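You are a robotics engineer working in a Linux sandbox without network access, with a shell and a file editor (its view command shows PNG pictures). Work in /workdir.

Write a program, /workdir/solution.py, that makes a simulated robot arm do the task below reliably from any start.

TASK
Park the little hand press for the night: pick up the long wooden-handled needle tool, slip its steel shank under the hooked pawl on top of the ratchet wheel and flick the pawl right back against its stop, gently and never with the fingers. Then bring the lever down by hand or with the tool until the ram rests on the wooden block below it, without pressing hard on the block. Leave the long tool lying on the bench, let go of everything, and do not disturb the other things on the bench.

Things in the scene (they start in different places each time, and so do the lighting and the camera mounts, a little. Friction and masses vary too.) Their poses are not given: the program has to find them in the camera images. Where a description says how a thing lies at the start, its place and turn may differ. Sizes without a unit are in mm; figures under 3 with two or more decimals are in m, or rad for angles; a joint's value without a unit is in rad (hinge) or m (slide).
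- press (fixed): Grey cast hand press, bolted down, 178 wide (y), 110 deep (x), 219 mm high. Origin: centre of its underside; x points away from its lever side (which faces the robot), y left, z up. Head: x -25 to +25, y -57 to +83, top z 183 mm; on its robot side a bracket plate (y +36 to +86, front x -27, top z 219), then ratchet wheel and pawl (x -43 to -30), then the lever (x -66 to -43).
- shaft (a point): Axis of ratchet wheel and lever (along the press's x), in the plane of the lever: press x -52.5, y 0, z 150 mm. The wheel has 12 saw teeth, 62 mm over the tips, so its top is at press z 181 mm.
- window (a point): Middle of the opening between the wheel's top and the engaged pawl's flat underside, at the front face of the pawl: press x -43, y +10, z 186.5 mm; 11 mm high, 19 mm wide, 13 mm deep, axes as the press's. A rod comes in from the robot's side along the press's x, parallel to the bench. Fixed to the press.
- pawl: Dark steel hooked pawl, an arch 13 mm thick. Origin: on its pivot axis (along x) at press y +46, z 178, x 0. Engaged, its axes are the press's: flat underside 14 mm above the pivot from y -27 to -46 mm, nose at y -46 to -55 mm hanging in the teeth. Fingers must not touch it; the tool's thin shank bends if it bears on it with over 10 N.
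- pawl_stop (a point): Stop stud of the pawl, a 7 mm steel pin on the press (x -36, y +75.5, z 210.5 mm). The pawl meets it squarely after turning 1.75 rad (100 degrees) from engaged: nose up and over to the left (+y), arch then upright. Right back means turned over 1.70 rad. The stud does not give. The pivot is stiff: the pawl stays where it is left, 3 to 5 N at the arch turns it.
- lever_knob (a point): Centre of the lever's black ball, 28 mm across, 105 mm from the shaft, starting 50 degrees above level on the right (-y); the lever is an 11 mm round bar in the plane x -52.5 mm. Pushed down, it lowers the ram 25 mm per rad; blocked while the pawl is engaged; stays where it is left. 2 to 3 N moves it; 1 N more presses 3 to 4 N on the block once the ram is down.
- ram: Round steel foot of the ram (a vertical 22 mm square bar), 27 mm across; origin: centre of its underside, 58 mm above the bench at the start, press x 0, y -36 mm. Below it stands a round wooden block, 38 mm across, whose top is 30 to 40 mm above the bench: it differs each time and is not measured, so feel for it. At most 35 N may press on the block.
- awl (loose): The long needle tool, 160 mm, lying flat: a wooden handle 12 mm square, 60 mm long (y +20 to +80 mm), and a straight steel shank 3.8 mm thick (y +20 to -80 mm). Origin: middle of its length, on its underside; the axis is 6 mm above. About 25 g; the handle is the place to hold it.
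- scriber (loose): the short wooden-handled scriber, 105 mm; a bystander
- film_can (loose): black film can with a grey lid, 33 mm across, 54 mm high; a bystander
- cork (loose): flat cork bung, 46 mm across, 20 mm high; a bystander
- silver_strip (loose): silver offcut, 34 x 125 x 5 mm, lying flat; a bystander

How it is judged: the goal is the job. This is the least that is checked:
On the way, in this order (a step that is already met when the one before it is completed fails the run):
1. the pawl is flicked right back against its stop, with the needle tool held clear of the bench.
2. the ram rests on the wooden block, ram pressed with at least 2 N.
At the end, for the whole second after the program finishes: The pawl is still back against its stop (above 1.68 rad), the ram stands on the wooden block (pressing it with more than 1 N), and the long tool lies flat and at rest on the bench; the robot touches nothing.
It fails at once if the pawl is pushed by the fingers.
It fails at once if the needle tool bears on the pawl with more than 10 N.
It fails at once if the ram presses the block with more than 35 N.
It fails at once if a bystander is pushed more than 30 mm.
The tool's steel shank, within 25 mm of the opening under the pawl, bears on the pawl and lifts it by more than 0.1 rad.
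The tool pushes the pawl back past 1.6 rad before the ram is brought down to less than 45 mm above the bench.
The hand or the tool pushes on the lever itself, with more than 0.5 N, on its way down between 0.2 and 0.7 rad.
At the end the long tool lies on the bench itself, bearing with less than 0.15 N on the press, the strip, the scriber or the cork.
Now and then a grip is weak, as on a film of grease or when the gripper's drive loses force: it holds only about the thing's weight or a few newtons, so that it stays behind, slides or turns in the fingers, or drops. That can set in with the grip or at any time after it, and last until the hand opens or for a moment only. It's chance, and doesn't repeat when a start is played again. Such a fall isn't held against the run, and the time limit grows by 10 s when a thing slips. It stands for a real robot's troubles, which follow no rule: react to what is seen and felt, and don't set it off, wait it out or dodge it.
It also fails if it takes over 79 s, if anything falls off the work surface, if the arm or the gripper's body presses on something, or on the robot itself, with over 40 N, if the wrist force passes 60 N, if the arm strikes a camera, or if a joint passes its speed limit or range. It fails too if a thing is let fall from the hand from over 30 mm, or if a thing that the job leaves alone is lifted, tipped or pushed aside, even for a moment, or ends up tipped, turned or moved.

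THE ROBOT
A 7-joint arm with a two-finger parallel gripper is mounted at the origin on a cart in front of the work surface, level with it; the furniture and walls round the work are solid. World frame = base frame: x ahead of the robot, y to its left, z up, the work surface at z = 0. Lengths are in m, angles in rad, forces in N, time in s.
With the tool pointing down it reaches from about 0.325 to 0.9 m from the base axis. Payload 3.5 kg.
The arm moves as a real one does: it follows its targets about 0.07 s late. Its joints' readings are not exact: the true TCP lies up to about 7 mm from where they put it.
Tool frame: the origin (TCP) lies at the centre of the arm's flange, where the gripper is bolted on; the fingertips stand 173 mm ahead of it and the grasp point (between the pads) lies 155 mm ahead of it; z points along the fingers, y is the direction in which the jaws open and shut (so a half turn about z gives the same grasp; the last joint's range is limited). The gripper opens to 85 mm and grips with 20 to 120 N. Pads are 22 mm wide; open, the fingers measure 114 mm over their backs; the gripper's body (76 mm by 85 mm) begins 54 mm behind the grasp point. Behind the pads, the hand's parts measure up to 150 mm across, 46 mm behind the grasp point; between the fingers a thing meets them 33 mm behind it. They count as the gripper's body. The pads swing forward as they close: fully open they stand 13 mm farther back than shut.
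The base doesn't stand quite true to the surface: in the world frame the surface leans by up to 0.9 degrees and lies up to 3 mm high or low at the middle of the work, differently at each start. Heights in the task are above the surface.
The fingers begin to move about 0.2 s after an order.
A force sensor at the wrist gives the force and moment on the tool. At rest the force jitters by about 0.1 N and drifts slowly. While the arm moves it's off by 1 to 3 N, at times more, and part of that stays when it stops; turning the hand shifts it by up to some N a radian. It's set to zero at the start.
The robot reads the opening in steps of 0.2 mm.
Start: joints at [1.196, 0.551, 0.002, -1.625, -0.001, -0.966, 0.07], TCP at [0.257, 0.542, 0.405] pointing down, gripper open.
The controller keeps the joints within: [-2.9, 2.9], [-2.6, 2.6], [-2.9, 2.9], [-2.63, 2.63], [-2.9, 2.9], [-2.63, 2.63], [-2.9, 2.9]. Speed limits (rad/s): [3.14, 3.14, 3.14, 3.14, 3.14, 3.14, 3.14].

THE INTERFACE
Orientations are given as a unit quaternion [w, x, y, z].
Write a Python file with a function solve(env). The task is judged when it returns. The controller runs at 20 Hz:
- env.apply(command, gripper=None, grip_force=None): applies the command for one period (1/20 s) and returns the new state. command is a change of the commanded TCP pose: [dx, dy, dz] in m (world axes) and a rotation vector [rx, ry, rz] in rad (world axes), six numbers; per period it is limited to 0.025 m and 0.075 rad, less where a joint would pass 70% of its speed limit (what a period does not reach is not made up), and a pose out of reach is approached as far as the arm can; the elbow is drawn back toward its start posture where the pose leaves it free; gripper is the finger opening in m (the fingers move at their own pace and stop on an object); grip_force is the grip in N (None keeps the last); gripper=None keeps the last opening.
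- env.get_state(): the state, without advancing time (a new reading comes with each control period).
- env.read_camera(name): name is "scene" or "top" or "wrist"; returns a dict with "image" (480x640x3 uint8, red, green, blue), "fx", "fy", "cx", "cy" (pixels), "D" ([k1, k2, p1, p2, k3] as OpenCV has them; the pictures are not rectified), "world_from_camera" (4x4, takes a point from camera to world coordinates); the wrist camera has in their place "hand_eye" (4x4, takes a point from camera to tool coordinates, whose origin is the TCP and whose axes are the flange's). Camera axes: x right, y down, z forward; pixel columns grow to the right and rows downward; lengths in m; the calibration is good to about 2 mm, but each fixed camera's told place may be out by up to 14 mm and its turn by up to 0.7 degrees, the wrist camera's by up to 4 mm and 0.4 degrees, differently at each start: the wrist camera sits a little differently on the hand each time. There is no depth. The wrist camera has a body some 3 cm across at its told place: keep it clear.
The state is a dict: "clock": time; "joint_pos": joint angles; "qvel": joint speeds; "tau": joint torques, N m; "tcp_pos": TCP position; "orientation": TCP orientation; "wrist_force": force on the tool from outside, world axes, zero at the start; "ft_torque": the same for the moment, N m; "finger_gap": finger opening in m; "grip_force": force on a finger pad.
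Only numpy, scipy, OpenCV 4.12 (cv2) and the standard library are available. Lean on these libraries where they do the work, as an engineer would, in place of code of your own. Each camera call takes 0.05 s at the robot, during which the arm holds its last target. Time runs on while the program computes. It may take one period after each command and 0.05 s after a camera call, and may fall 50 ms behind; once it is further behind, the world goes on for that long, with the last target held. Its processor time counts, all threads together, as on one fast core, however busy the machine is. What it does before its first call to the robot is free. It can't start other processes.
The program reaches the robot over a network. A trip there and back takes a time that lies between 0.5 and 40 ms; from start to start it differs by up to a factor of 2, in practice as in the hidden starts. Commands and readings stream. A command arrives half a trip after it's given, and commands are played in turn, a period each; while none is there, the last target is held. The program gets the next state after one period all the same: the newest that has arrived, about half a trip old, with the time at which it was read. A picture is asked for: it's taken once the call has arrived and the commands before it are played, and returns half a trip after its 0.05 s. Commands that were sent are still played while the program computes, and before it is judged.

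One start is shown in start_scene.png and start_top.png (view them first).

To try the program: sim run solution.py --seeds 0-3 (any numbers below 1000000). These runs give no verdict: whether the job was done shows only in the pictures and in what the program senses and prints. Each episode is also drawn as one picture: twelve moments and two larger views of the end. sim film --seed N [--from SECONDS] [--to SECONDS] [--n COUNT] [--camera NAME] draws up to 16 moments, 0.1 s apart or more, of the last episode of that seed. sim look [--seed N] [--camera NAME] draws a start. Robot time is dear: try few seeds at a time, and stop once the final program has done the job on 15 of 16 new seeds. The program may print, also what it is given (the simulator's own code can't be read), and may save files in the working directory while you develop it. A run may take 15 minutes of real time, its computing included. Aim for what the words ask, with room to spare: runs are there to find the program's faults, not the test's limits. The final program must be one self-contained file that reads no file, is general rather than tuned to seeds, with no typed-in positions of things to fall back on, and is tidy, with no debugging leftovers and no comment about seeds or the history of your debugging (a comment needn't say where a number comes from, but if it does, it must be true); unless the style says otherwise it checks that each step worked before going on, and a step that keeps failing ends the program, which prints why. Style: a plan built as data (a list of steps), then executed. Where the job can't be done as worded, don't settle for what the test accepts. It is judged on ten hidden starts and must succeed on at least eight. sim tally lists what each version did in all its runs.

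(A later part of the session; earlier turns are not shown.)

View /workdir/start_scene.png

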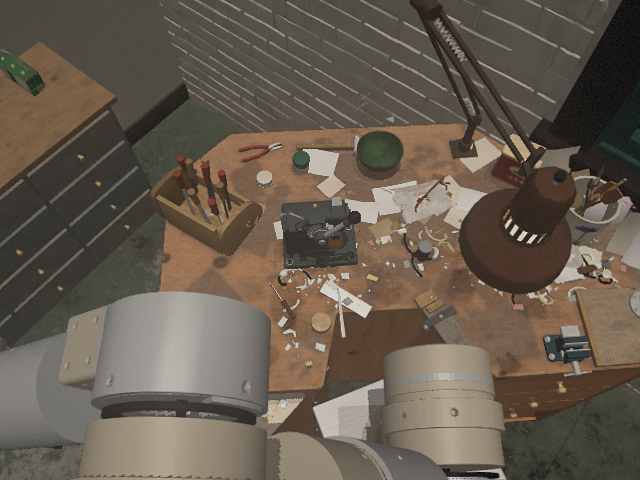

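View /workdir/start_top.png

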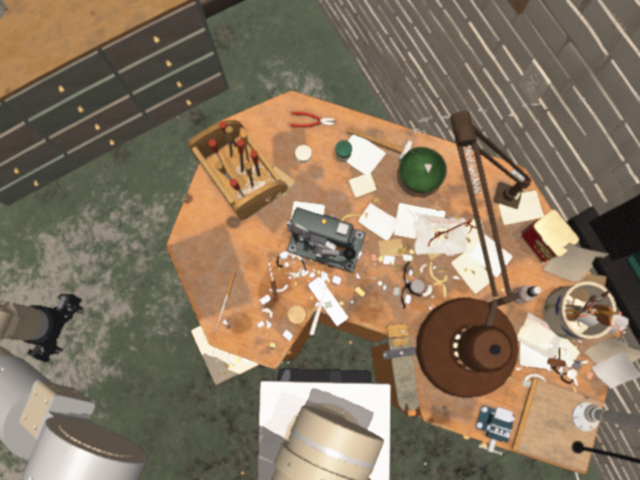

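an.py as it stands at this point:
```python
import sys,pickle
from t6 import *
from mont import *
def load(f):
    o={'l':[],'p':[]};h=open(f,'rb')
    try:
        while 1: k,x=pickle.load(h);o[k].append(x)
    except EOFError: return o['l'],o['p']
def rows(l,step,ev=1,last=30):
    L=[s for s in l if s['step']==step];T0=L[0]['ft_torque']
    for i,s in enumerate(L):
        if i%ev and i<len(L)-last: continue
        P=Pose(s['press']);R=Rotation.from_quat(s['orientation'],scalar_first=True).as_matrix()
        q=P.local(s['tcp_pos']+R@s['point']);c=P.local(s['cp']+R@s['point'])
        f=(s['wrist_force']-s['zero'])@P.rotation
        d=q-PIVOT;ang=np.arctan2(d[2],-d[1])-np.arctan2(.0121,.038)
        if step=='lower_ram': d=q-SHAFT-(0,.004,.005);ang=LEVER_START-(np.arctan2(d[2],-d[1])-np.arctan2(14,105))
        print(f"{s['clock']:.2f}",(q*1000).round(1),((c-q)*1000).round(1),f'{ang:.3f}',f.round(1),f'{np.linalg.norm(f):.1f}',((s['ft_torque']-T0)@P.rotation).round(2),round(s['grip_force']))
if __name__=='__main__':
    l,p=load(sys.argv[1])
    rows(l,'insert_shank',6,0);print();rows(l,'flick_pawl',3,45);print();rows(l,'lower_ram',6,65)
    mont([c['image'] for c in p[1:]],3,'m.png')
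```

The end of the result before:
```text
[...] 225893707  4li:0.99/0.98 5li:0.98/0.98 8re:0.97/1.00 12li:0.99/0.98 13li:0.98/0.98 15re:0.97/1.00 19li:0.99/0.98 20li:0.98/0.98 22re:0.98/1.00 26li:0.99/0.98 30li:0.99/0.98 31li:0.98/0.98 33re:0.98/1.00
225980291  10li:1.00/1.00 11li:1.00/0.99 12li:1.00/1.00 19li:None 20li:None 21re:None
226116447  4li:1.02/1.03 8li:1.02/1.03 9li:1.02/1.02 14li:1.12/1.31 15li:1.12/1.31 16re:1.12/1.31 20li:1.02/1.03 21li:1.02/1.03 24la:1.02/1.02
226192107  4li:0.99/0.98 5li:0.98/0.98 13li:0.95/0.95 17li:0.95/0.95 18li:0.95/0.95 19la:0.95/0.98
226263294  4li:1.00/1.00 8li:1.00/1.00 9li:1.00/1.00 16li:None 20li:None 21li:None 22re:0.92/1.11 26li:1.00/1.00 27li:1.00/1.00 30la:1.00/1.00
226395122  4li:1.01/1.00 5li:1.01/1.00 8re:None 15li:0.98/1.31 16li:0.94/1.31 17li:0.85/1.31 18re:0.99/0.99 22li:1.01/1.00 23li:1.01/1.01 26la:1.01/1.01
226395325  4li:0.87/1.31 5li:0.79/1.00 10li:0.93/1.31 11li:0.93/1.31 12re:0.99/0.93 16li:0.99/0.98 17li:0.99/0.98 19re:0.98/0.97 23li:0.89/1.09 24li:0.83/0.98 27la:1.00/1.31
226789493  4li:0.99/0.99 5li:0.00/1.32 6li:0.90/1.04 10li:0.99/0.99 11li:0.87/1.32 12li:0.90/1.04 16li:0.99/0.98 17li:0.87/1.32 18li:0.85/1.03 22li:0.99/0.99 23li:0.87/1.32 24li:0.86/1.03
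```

```bash
cd /workdir && python3 - <<'E'
from an import *
l,p=load('d/run_226789493.pkl');c=p[5];v,T=mk(c);f=turn(c['yaw'])[:,0];P=T[:3,3]+T[:3,:3]@PINCH
for drop in(.01,.015,.025):
    a=np.arcsin(drop/.116);o=[]
    for d in(.021,.116):
        q=P+d*(np.cos(a)*f-np.sin(a)*UP);o.append(v.eye+(q-v.eye)*(P[2]-v.eye[2])/(q[2]-v.eye[2]))
    print(drop,np.linalg.norm(o[1]-o[0])/STEEL)
E
awk 'length>110{print FNR": "length}' solution.py; sim run solution.py --seeds 114,116-118
```

```text
0.01 0.9459403641112938
0.015 0.9188181716565609
0.025 0.8644481060139496
seed 114: ran (44.93 s, 0.51 s of it while the program computed)
  peaks (forces smoothed over 0.04 s; joint_speed as a share of its limit): {'wrist_N': 12.46, 'joint_speed': 0.69}
  printed:
      0.0 s  find press: match 0.92
      1.9 s  find awl: match 1.31
      8.4 s  reach awl: bench felt 21 mm behind the ferrule
      9.6 s  lift awl: grip 98 N
     13.2 s  sight press: the tip has moved 0.0 mm in the hand, 86% of the outline fits
     16.7 s  insert shank: nothing touched
     23.0 s  flick pawl: stop felt at 1.84 rad with 4.9 N
     23.9 s  confirm flick: the tip has moved 0.4 mm in the hand
     29.8 s  lay down awl: 1 mm from where it lay, match 1.30
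     43.6 s  lower ram: block felt after 0.94 rad with 7.5 N on the knob
     43.6 s  the press is parked
seed 116: ran (42.18 s, 0.52 s of it while the program computed)
  peaks (forces smoothed over 0.04 s; joint_speed as a share of its limit): {'wrist_N': 14.32, 'joint_speed': 0.61}
  printed:
      0.0 s  find press: match 0.89
      1.9 s  find awl: match 1.50
      6.6 s  reach awl: bench felt 21 mm behind the ferrule
      7.7 s  lift awl: grip 98 N
     10.5 s  sight press: the tip has moved 0.0 mm in the hand, 82% of the outline fits
     14.0 s  insert shank: nothing touched
     20.2 s  flick pawl: stop felt at 1.82 rad with 4.9 N
     21.1 s  confirm flick: the tip has moved 0.1 mm in the hand
     26.2 s  lay down awl: 1 mm from where it lay, match 1.50
     40.9 s  lower ram: block felt after 1.01 rad with 7.7 N on the knob
     40.9 s  the press is parked
seed 117: ran (41.66 s, 0.47 s of it while the program computed)
  peaks (forces smoothed over 0.04 s; joint_speed as a share of its limit): {'wrist_N': 11.62, 'joint_speed': 0.66}
  printed:
      0.0 s  find press: match 0.92
      1.9 s  find awl: match 1.34
      7.4 s  reach awl: bench felt 21 mm behind the ferrule
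      8.6 s  lift awl: grip 98 N
     12.3 s  sight press: the tip has moved 1.1 mm in the hand, 86% of the outline fits
     15.7 s  insert shank: nothing touched
     21.9 s  flick pawl: stop felt at 1.82 rad with 5.1 N
     22.9 s  confirm flick: the tip has moved 0.5 mm in the hand
     28.7 s  lay down awl: 4 mm from where it lay, match 1.33
     40.4 s  lower ram: block felt after 0.84 rad with 6.4 N on the knob
     40.4 s  the press is parked
seed 118: ran (40.12 s, 0.49 s of it while the program computed)
  peaks (forces smoothed over 0.04 s; joint_speed as a share of its limit): {'wrist_N': 16.27, 'joint_speed': 0.64}
  printed:
      0.0 s  find press: match 0.97
      1.9 s  find awl: match 1.50
      7.3 s  reach awl: bench felt 21 mm behind the ferrule
      8.4 s  lift awl: grip 98 N
     11.3 s  sight press: the tip has moved 0.3 mm in the hand, 90% of the outline fits
     14.8 s  insert shank: nothing touched
     21.1 s  flick pawl: stop felt at 1.85 rad with 5.1 N
     22.1 s  confirm flick: the tip has moved 0.6 mm in the hand
     27.2 s  lay down awl: 3 mm from where it lay, match 1.50
     38.8 s  lower ram: block felt after 0.87 rad with 6.8 N on the knob
     38.8 s  the press is parked
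seed 114 drawn, picture: /workdir/pics/film_51_114.png
seed 116 drawn, picture: /workdir/pics/film_51_116.png
seed 117 drawn, picture: /workdir/pics/film_51_117.png
seed 118 drawn, picture: /workdir/pics/film_51_118.png
4 run
```

```bash
cd /workdir && sim run solution.py --seeds 119-123 | grep -v -E 'find press|insert shank: nothing|drawn'
```

```text
seed 119: ran (44.93 s, 0.46 s of it while the program computed)
  peaks (forces smoothed over 0.04 s; joint_speed as a share of its limit): {'wrist_N': 7.74, 'joint_speed': 0.67}
  printed:
      1.9 s  find awl: match 1.36
      7.7 s  reach awl: bench felt 21 mm behind the ferrule
      8.8 s  lift awl: grip 98 N
     13.0 s  sight press: the tip has moved 0.6 mm in the hand, 92% of the outline fits
     23.0 s  flick pawl: stop felt at 1.84 rad with 4.8 N
     24.0 s  confirm flick: the tip has moved 0.7 mm in the hand
     30.4 s  lay down awl: 2 mm from where it lay, match 1.31
     43.6 s  lower ram: block felt after 0.90 rad with 7.1 N on the knob
     43.6 s  the press is parked
seed 120: ran (41.08 s, 0.45 s of it while the program computed)
  peaks (forces smoothed over 0.04 s; joint_speed as a share of its limit): {'wrist_N': 14.44, 'joint_speed': 0.59}
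  printed:
      1.9 s  find awl: match 1.50
      7.6 s  reach awl: bench felt 21 mm behind the ferrule
      8.7 s  lift awl: grip 98 N
     11.5 s  sight press: the tip has moved 0.3 mm in the hand, 87% of the outline fits
     21.2 s  flick pawl: stop felt at 1.83 rad with 4.9 N
     22.2 s  confirm flick: the tip has moved 0.2 mm in the hand
     27.2 s  lay down awl: 3 mm from where it lay, match 1.50
     39.8 s  lower ram: block felt after 0.91 rad with 6.7 N on the knob
     39.8 s  the press is parked
seed 121: ran (41.53 s, 0.45 s of it while the program computed)
  peaks (forces smoothed over 0.04 s; joint_speed as a share of its limit): {'wrist_N': 13.17, 'joint_speed': 0.42}
  printed:
      1.9 s  find awl: match 1.50
      6.5 s  reach awl: bench felt 21 mm behind the ferrule
      7.6 s  lift awl: grip 98 N
     10.8 s  sight press: the tip has moved 0.5 mm in the hand, 92% of the outline fits
     20.6 s  flick pawl: stop felt at 1.83 rad with 5.0 N
     21.6 s  confirm flick: the tip has moved 0.2 mm in the hand
     26.9 s  lay down awl: 2 mm from where it lay, match 1.50
     40.2 s  lower ram: block felt after 0.94 rad with 6.7 N on the knob
     40.2 s  the press is parked
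seed 122: ran (47.09 s, 0.46 s of it while the program computed)
  peaks (forces smoothed over 0.04 s; joint_speed as a share of its limit): {'wrist_N': 8.5, 'joint_speed': 0.54}
  printed:
      1.9 s  find awl: match 1.50
      8.9 s  reach awl: bench felt 21 mm behind the ferrule
     10.1 s  lift awl: grip 98 N
     15.2 s  sight press: the tip has moved 0.0 mm in the hand, 92% of the outline fits
     25.1 s  flick pawl: stop felt at 1.84 rad with 4.9 N
     26.1 s  confirm flick: the tip has moved 0.8 mm in the hand
     33.5 s  lay down awl: 1 mm from where it lay, match 1.49
     45.8 s  lower ram: block felt after 0.81 rad with 6.8 N on the knob
     45.8 s  the press is parked
seed 123: ran (43.08 s, 0.37 s of it while the program computed)
  peaks (forces smoothed over 0.04 s; joint_speed as a share of its limit): {'wrist_N': 9.72, 'joint_speed': 0.63}
  printed:
      1.9 s  find awl: match 1.36
      7.6 s  reach awl: bench felt 21 mm behind the ferrule
      8.8 s  lift awl: grip 98 N
     13.5 s  sight press: the tip has moved 0.5 mm in the hand, 93% of the outline fits
     23.4 s  flick pawl: stop felt at 1.85 rad with 4.9 N
     24.4 s  confirm flick: the tip has moved 0.3 mm in the hand
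     31.3 s  lay down awl: 2 mm from where it lay, match 1.32
     41.8 s  lower ram: block felt after 0.76 rad with 6.5 N on the knob
     41.8 s  the press is parked
5 run
```

```bash
cd /workdir && sim run solution.py --seeds 124-127 | grep -v -E 'find press|insert shank: nothing|drawn'
```

```bash
cd /workdir && sim run solution.py --seeds 128-131 | grep -v -E 'find press|insert shank: nothing|drawn'; sim tally | tail -5
```

```text
seed 124: ran (44.36 s, 0.48 s of it while the program computed)
  peaks (forces smoothed over 0.04 s; joint_speed as a share of its limit): {'wrist_N': 12.95, 'joint_speed': 0.33}
  printed:
      1.9 s  find awl: match 1.10
      6.7 s  reach awl: bench felt 21 mm behind the ferrule
      7.8 s  lift awl: grip 98 N
     10.7 s  sight press: the tip has moved 0.3 mm in the hand, 93% of the outline fits
     20.7 s  flick pawl: stop felt at 1.85 rad with 4.9 N
     21.6 s  confirm flick: the tip has moved 0.5 mm in the hand
     26.8 s  lay down awl: 1 mm from where it lay, match 1.23
     43.0 s  lower ram: block felt after 1.07 rad with 6.8 N on the knob
     43.0 s  the press is parked
seed 125: ran (44.13 s, 0.4 s of it while the program computed)
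  peaks (forces smoothed over 0.04 s; joint_speed as a share of its limit): {'wrist_N': 9.66, 'joint_speed': 0.7}
  printed:
      1.9 s  find awl: match 1.50
      8.4 s  reach awl: bench felt 21 mm behind the ferrule
      9.6 s  lift awl: grip 98 N
     13.8 s  sight press: the tip has moved 0.8 mm in the hand, 91% of the outline fits
     23.8 s  flick pawl: stop felt at 1.84 rad with 5.1 N
     24.7 s  confirm flick: the tip has moved 0.6 mm in the hand
     31.4 s  lay down awl: 2 mm from where it lay, match 1.50
     42.8 s  lower ram: block felt after 0.81 rad with 6.8 N on the knob
     42.8 s  the press is parked
seed 126: ran (43.72 s, 0.38 s of it while the program computed)
  peaks (forces smoothed over 0.04 s; joint_speed as a share of its limit): {'wrist_N': 12.14, 'joint_speed': 0.55}
  printed:
      1.9 s  find awl: match 1.50
      8.4 s  reach awl: bench felt 21 mm behind the ferrule
      9.6 s  lift awl: grip 98 N
     13.9 s  sight press: the tip has moved 0.2 mm in the hand, 83% of the outline fits
     23.7 s  flick pawl: stop felt at 1.84 rad with 4.9 N
     24.6 s  confirm flick: the tip has moved 0.3 mm in the hand
     31.2 s  lay down awl: 4 mm from where it lay, match 1.50
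     42.4 s  lower ram: block felt after 0.80 rad with 6.5 N on the knob
     42.4 s  the press is parked
seed 127: ran (65.98 s, 0.55 s of it while the program computed)
  peaks (forces smoothed over 0.04 s; joint_speed as a share of its limit): {'wrist_N': 11.57, 'joint_speed': 0.7}
  printed:
      1.9 s  find awl: match 1.48
      8.2 s  reach awl: bench felt 21 mm behind the ferrule
      9.3 s  lift awl: grip 98 N
     13.7 s  sight press failed: the tip has moved 9.7 mm in the hand
     20.2 s  laid the awl down: 2 mm from where it lay, match 1.49
     24.1 s  reach awl: bench felt 21 mm behind the ferrule
     25.2 s  lift awl: grip 98 N
     28.4 s  sight press failed: the grip has fallen to 16 N
     35.0 s  laid the awl down: 7 mm from where it lay, match 1.47
     38.8 s  reach awl: bench felt 21 mm behind the ferrule
     39.9 s  lift awl: grip 98 N
     43.6 s  sight press failed: the tip has moved 9.0 mm in the hand
     50.2 s  laid the awl down: 6 mm from where it lay, match 1.46
     54.0 s  reach awl: bench felt 21 mm behind the ferrule
     55.1 s  lift awl: grip 98 N
     58.8 s  sight press failed: the tip has moved 9.6 mm in the hand
     64.6 s  laid the awl down: 5 mm from where it lay, match 1.47
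     64.6 s  giving up at 'sight press': the tip has moved 9.6 mm in the hand
4 run
```

```text
seed 128: ran (42.58 s, 0.53 s of it while the program computed)
  peaks (forces smoothed over 0.04 s; joint_speed as a share of its limit): {'wrist_N': 18.25, 'joint_speed': 0.58}
  printed:
      3.1 s  find awl: match 0.92
      7.7 s  reach awl: bench felt 21 mm behind the ferrule
      8.8 s  lift awl: grip 98 N
     11.8 s  sight press: the tip has moved 0.8 mm in the hand, 84% of the outline fits
     21.4 s  flick pawl: stop felt at 1.82 rad with 5.0 N
     22.4 s  confirm flick: the tip has moved 0.3 mm in the hand
     27.7 s  lay down awl: 1 mm from where it lay, match 1.24
     41.3 s  lower ram: block felt after 0.96 rad with 6.7 N on the knob
     41.3 s  the press is parked
seed 129: ran (40.38 s, 0.45 s of it while the program computed)
  peaks (forces smoothed over 0.04 s; joint_speed as a share of its limit): {'wrist_N': 12.35, 'joint_speed': 0.7}
  printed:
      1.9 s  find awl: match 1.24
      7.0 s  reach awl: bench felt 21 mm behind the ferrule
      8.1 s  lift awl: grip 98 N
     12.0 s  sight press: the tip has moved 0.4 mm in the hand, 83% of the outline fits
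     21.9 s  flick pawl: stop felt at 1.84 rad with 4.9 N
     22.8 s  confirm flick: the tip has moved 0.3 mm in the hand
     28.9 s  lay down awl: 6 mm from where it lay, match 1.21
     39.1 s  lower ram: block felt after 0.78 rad with 6.9 N on the knob
     39.1 s  the press is parked
seed 130: ran (45.52 s, 0.48 s of it while the program computed)
  peaks (forces smoothed over 0.04 s; joint_speed as a share of its limit): {'wrist_N': 10.68, 'joint_speed': 0.27}
  printed:
      1.9 s  find awl: match 1.50
      6.3 s  reach awl: bench felt 21 mm behind the ferrule
      7.4 s  lift awl: grip 98 N
     10.5 s  sight press: the tip has moved 0.9 mm in the hand, 84% of the outline fits
     20.5 s  flick pawl: stop felt at 1.86 rad with 4.8 N
     21.5 s  confirm flick: the tip has moved 0.2 mm in the hand
     26.8 s  lay down awl: 2 mm from where it lay, match 1.50
     44.2 s  lower ram: block felt after 1.11 rad with 6.8 N on the knob
     44.2 s  the press is parked
seed 131: ran (43.71 s, 0.38 s of it while the program computed)
  peaks (forces smoothed over 0.04 s; joint_speed as a share of its limit): {'wrist_N': 13.66, 'joint_speed': 0.58}
  printed:
      1.9 s  find awl: match 1.47
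      8.0 s  reach awl: bench felt 21 mm behind the ferrule
      9.1 s  lift awl: grip 98 N
     13.7 s  sight press: the tip has moved 0.4 mm in the hand, 85% of the outline fits
     23.7 s  flick pawl: stop felt at 1.86 rad with 5.0 N
     24.7 s  confirm flick: the tip has moved 0.2 mm in the hand
     31.4 s  lay down awl: 3 mm from where it lay, match 1.37
     42.4 s  lower ram: block felt after 0.78 rad with 6.2 N on the knob
     42.4 s  the press is parked
4 run
version 10, i2.py: 1 runs, on seeds 6; peak wrist force 15 N, highest fall 114 mm, largest shift of a thing to be left alone 2 mm
version 11, i2.py: 1 runs, on seeds 9; peak wrist force 19 N, highest fall 103 mm, largest shift of a thing to be left alone 7 mm
version 12, i4.py: 1 runs, on seeds 10; peak wrist force 16 N, highest fall 95 mm, largest shift of a thing to be left alone 0 mm
version 13, solution.py: 16 runs, on seeds 100-115; peak wrist force 16 N, highest fall 0 mm, largest shift of a thing to be left alone 0 mm
version 14, solution.py as it stands: 17 runs, on seeds 114,116-131; peak wrist force 18 N, highest fall 0 mm, largest shift of a thing to be left alone 0 mm
```

```bash
cd /workdir && sim film --seed 127 --from 9.3 --to 12.8 --n 2 --camera wrist; sim film --seed 127 --from 8.7 --to 13.7 --n 9 --camera wrist
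```

```text
picture: /workdir/pics/part_4_127.png
picture: /workdir/pics/part_5_127.png
```

View /workdir/pics/part_4_127.png

View /workdir/pics/part_5_127.png

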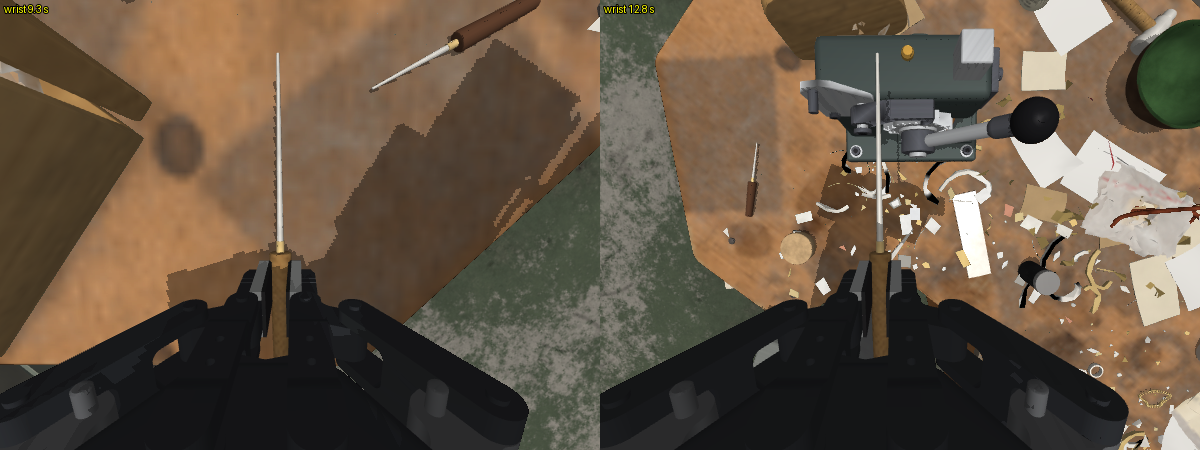

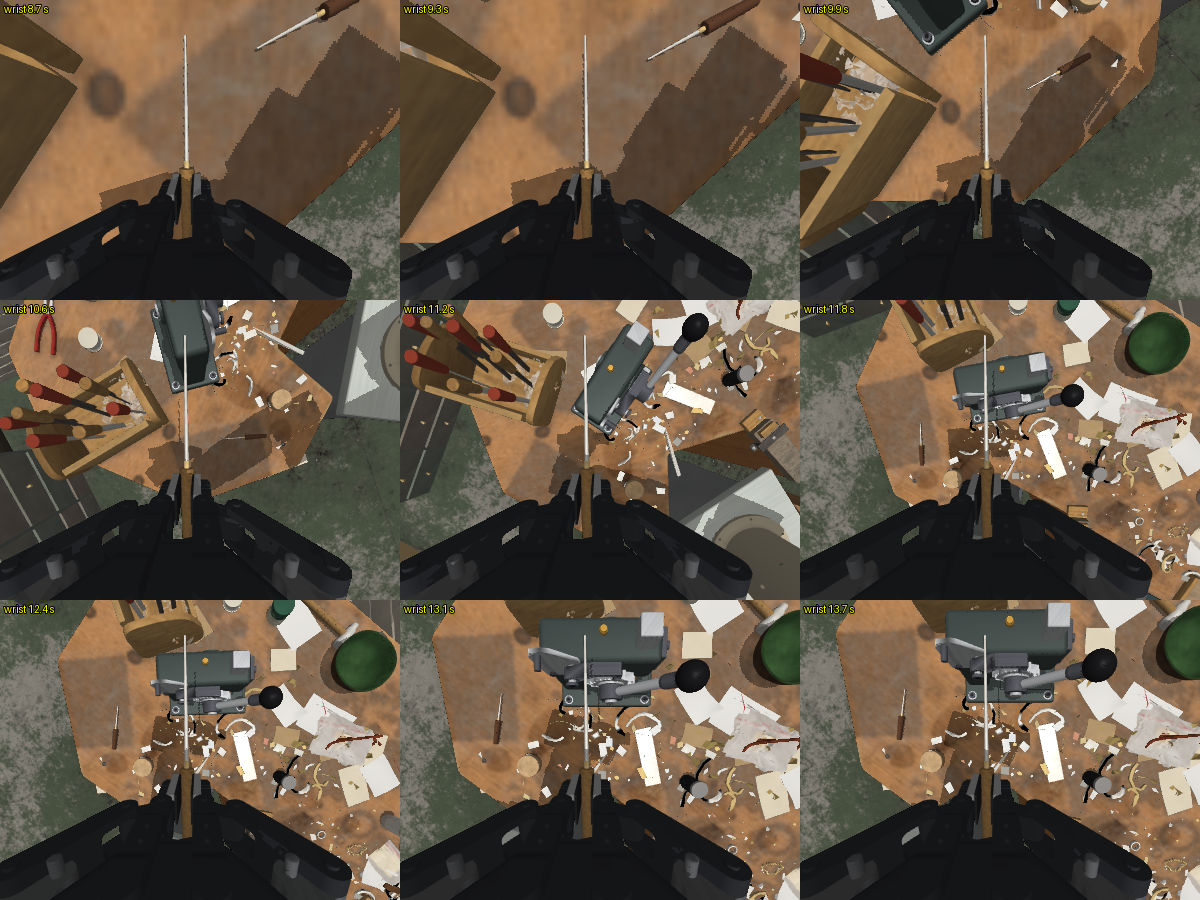

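```bash
cd /workdir && cat > chk.py <<'E'
import subprocess,cv2,numpy as np
T={116:(21.1,26.2,42.1),117:(22.9,28.7,41.6),118:(22.1,27.2,40.0),119:(24.0,30.4,44.8),120:(22.2,27.2,41.0),121:(21.6,26.9,41.4),122:(26.1,33.5,47.0),123:(24.4,31.3,43.0),124:(21.6,26.8,44.3),125:(24.7,31.4,44.0),126:(24.6,31.2,43.6),128:(22.4,27.7,42.5),129:(22.8,28.9,40.3),130:(21.5,26.8,45.4),131:(24.7,31.4,43.6)}
rows=[]
for s,(a,b,c) in T.items():
    ims=[]
    for x,y in((a-.05,b),(b,c)):
        o=subprocess.run(f'sim film --seed {s} --from {x} --to {y} --n 2 --camera wrist',shell=True,capture_output=True,text=True).stdout
        im=cv2.imread(o.split()[-1]);ims+=[im[:,:600],im[:,600:]]
    p=ims[0][0:220,170:480];w=cv2.resize(ims[1][0:400,130:450],(176,220));e=cv2.resize(ims[3][60:340,0:400],(314,220))
    t=np.hstack([p,w,e]);t=np.clip(t*1.25,0,255).astype(np.uint8);cv2.putText(t,str(s),(5,210),0,.8,(0,255,255),2);rows.append(t)
rows.append(np.zeros_like(t))
cv2.imwrite('m.png',np.hstack([np.vstack(rows[:8]),np.vstack(rows[8:])]))
E
python3 chk.py
```

View /workdir/m.png

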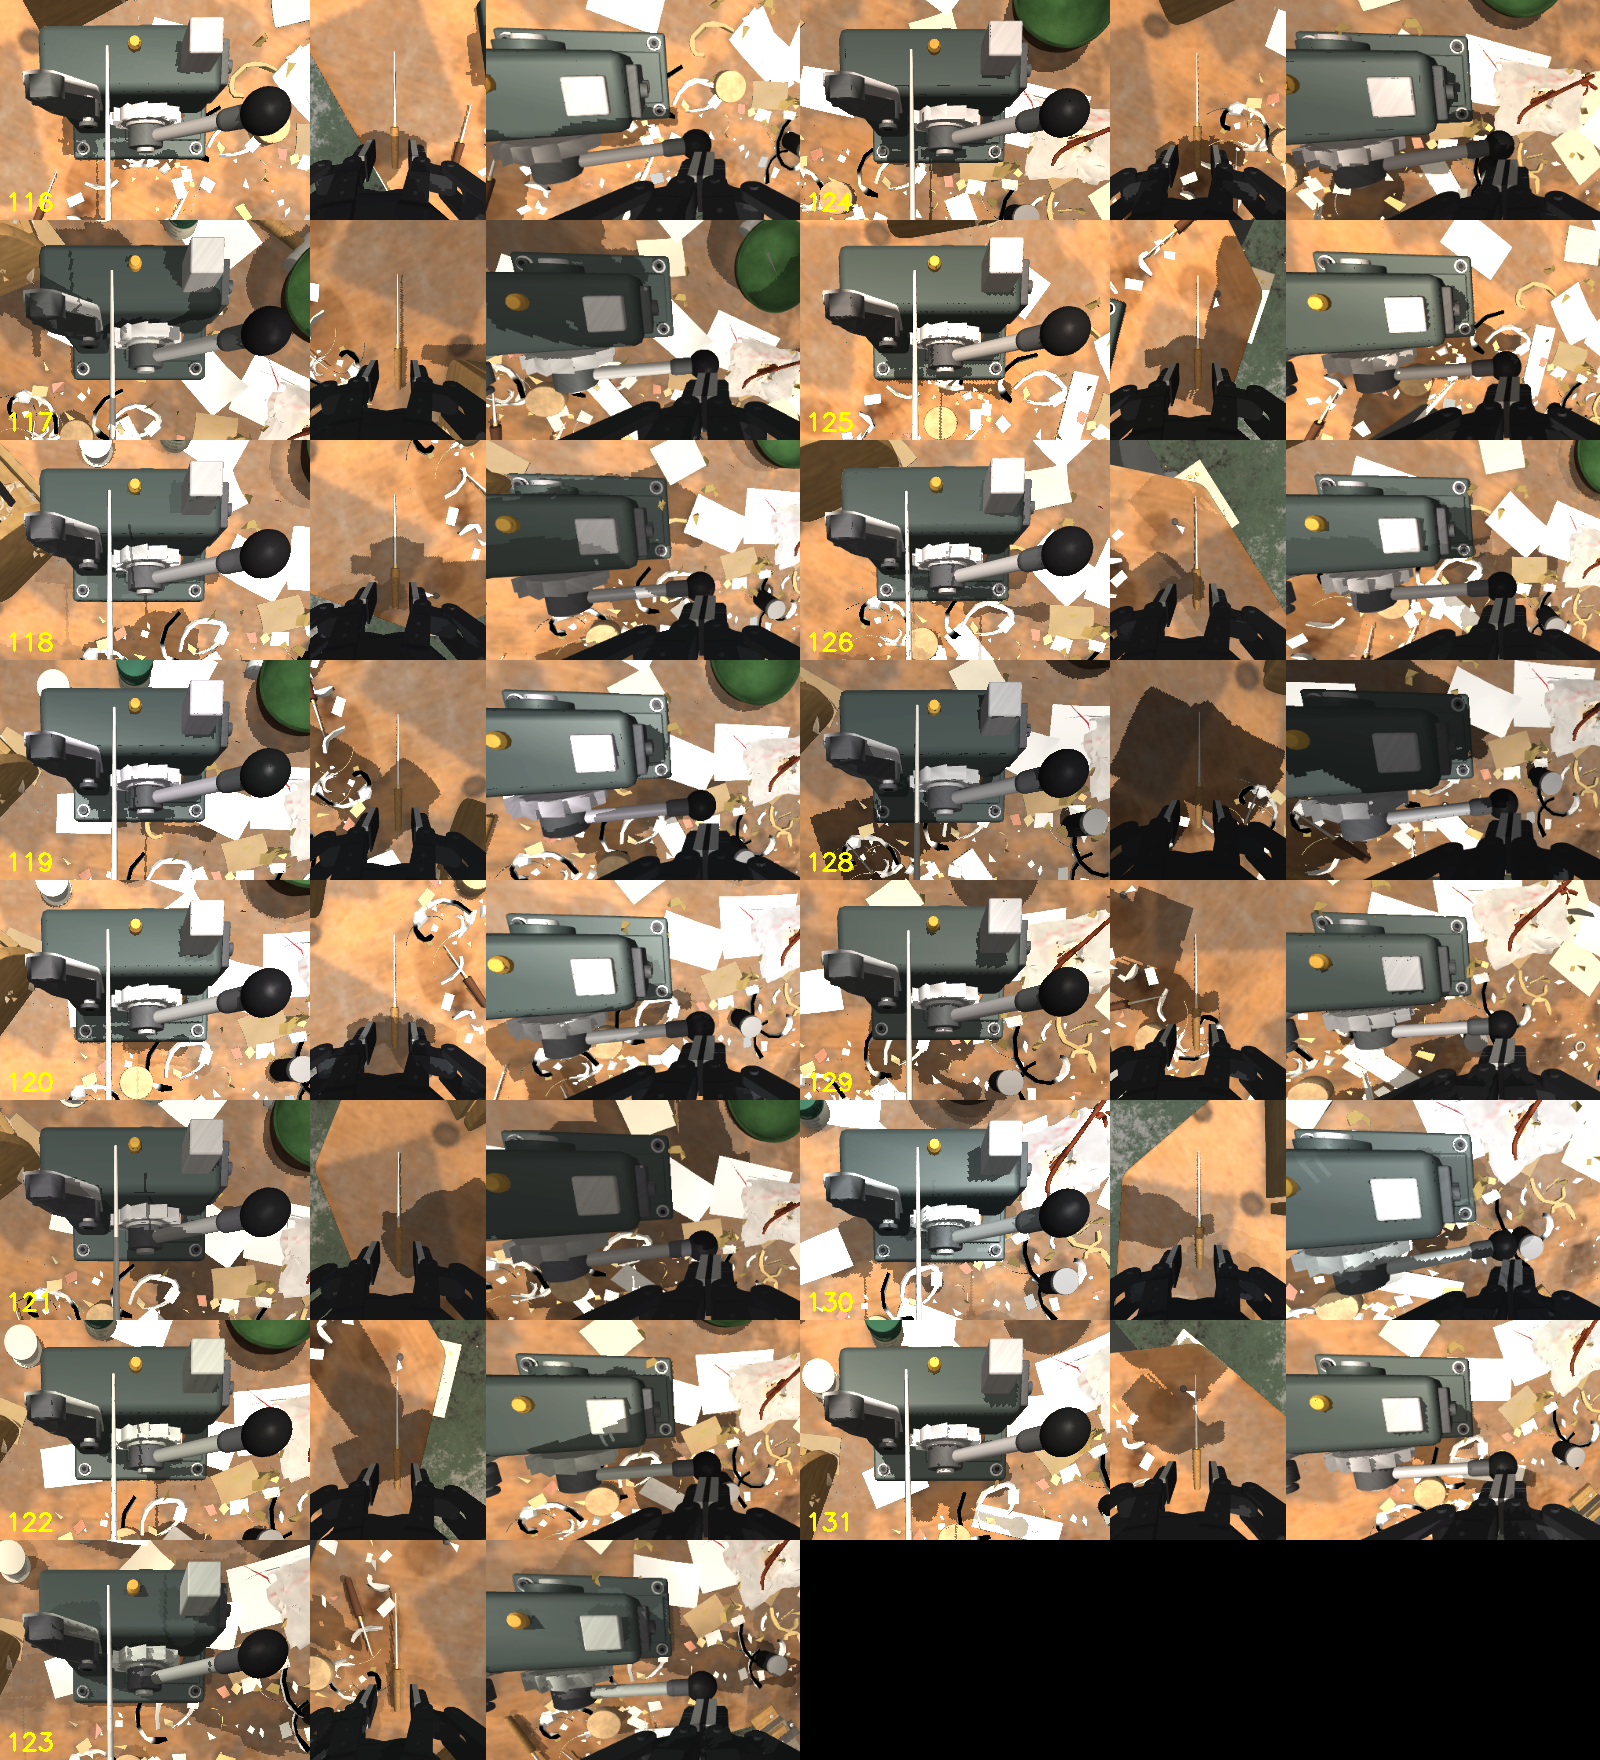

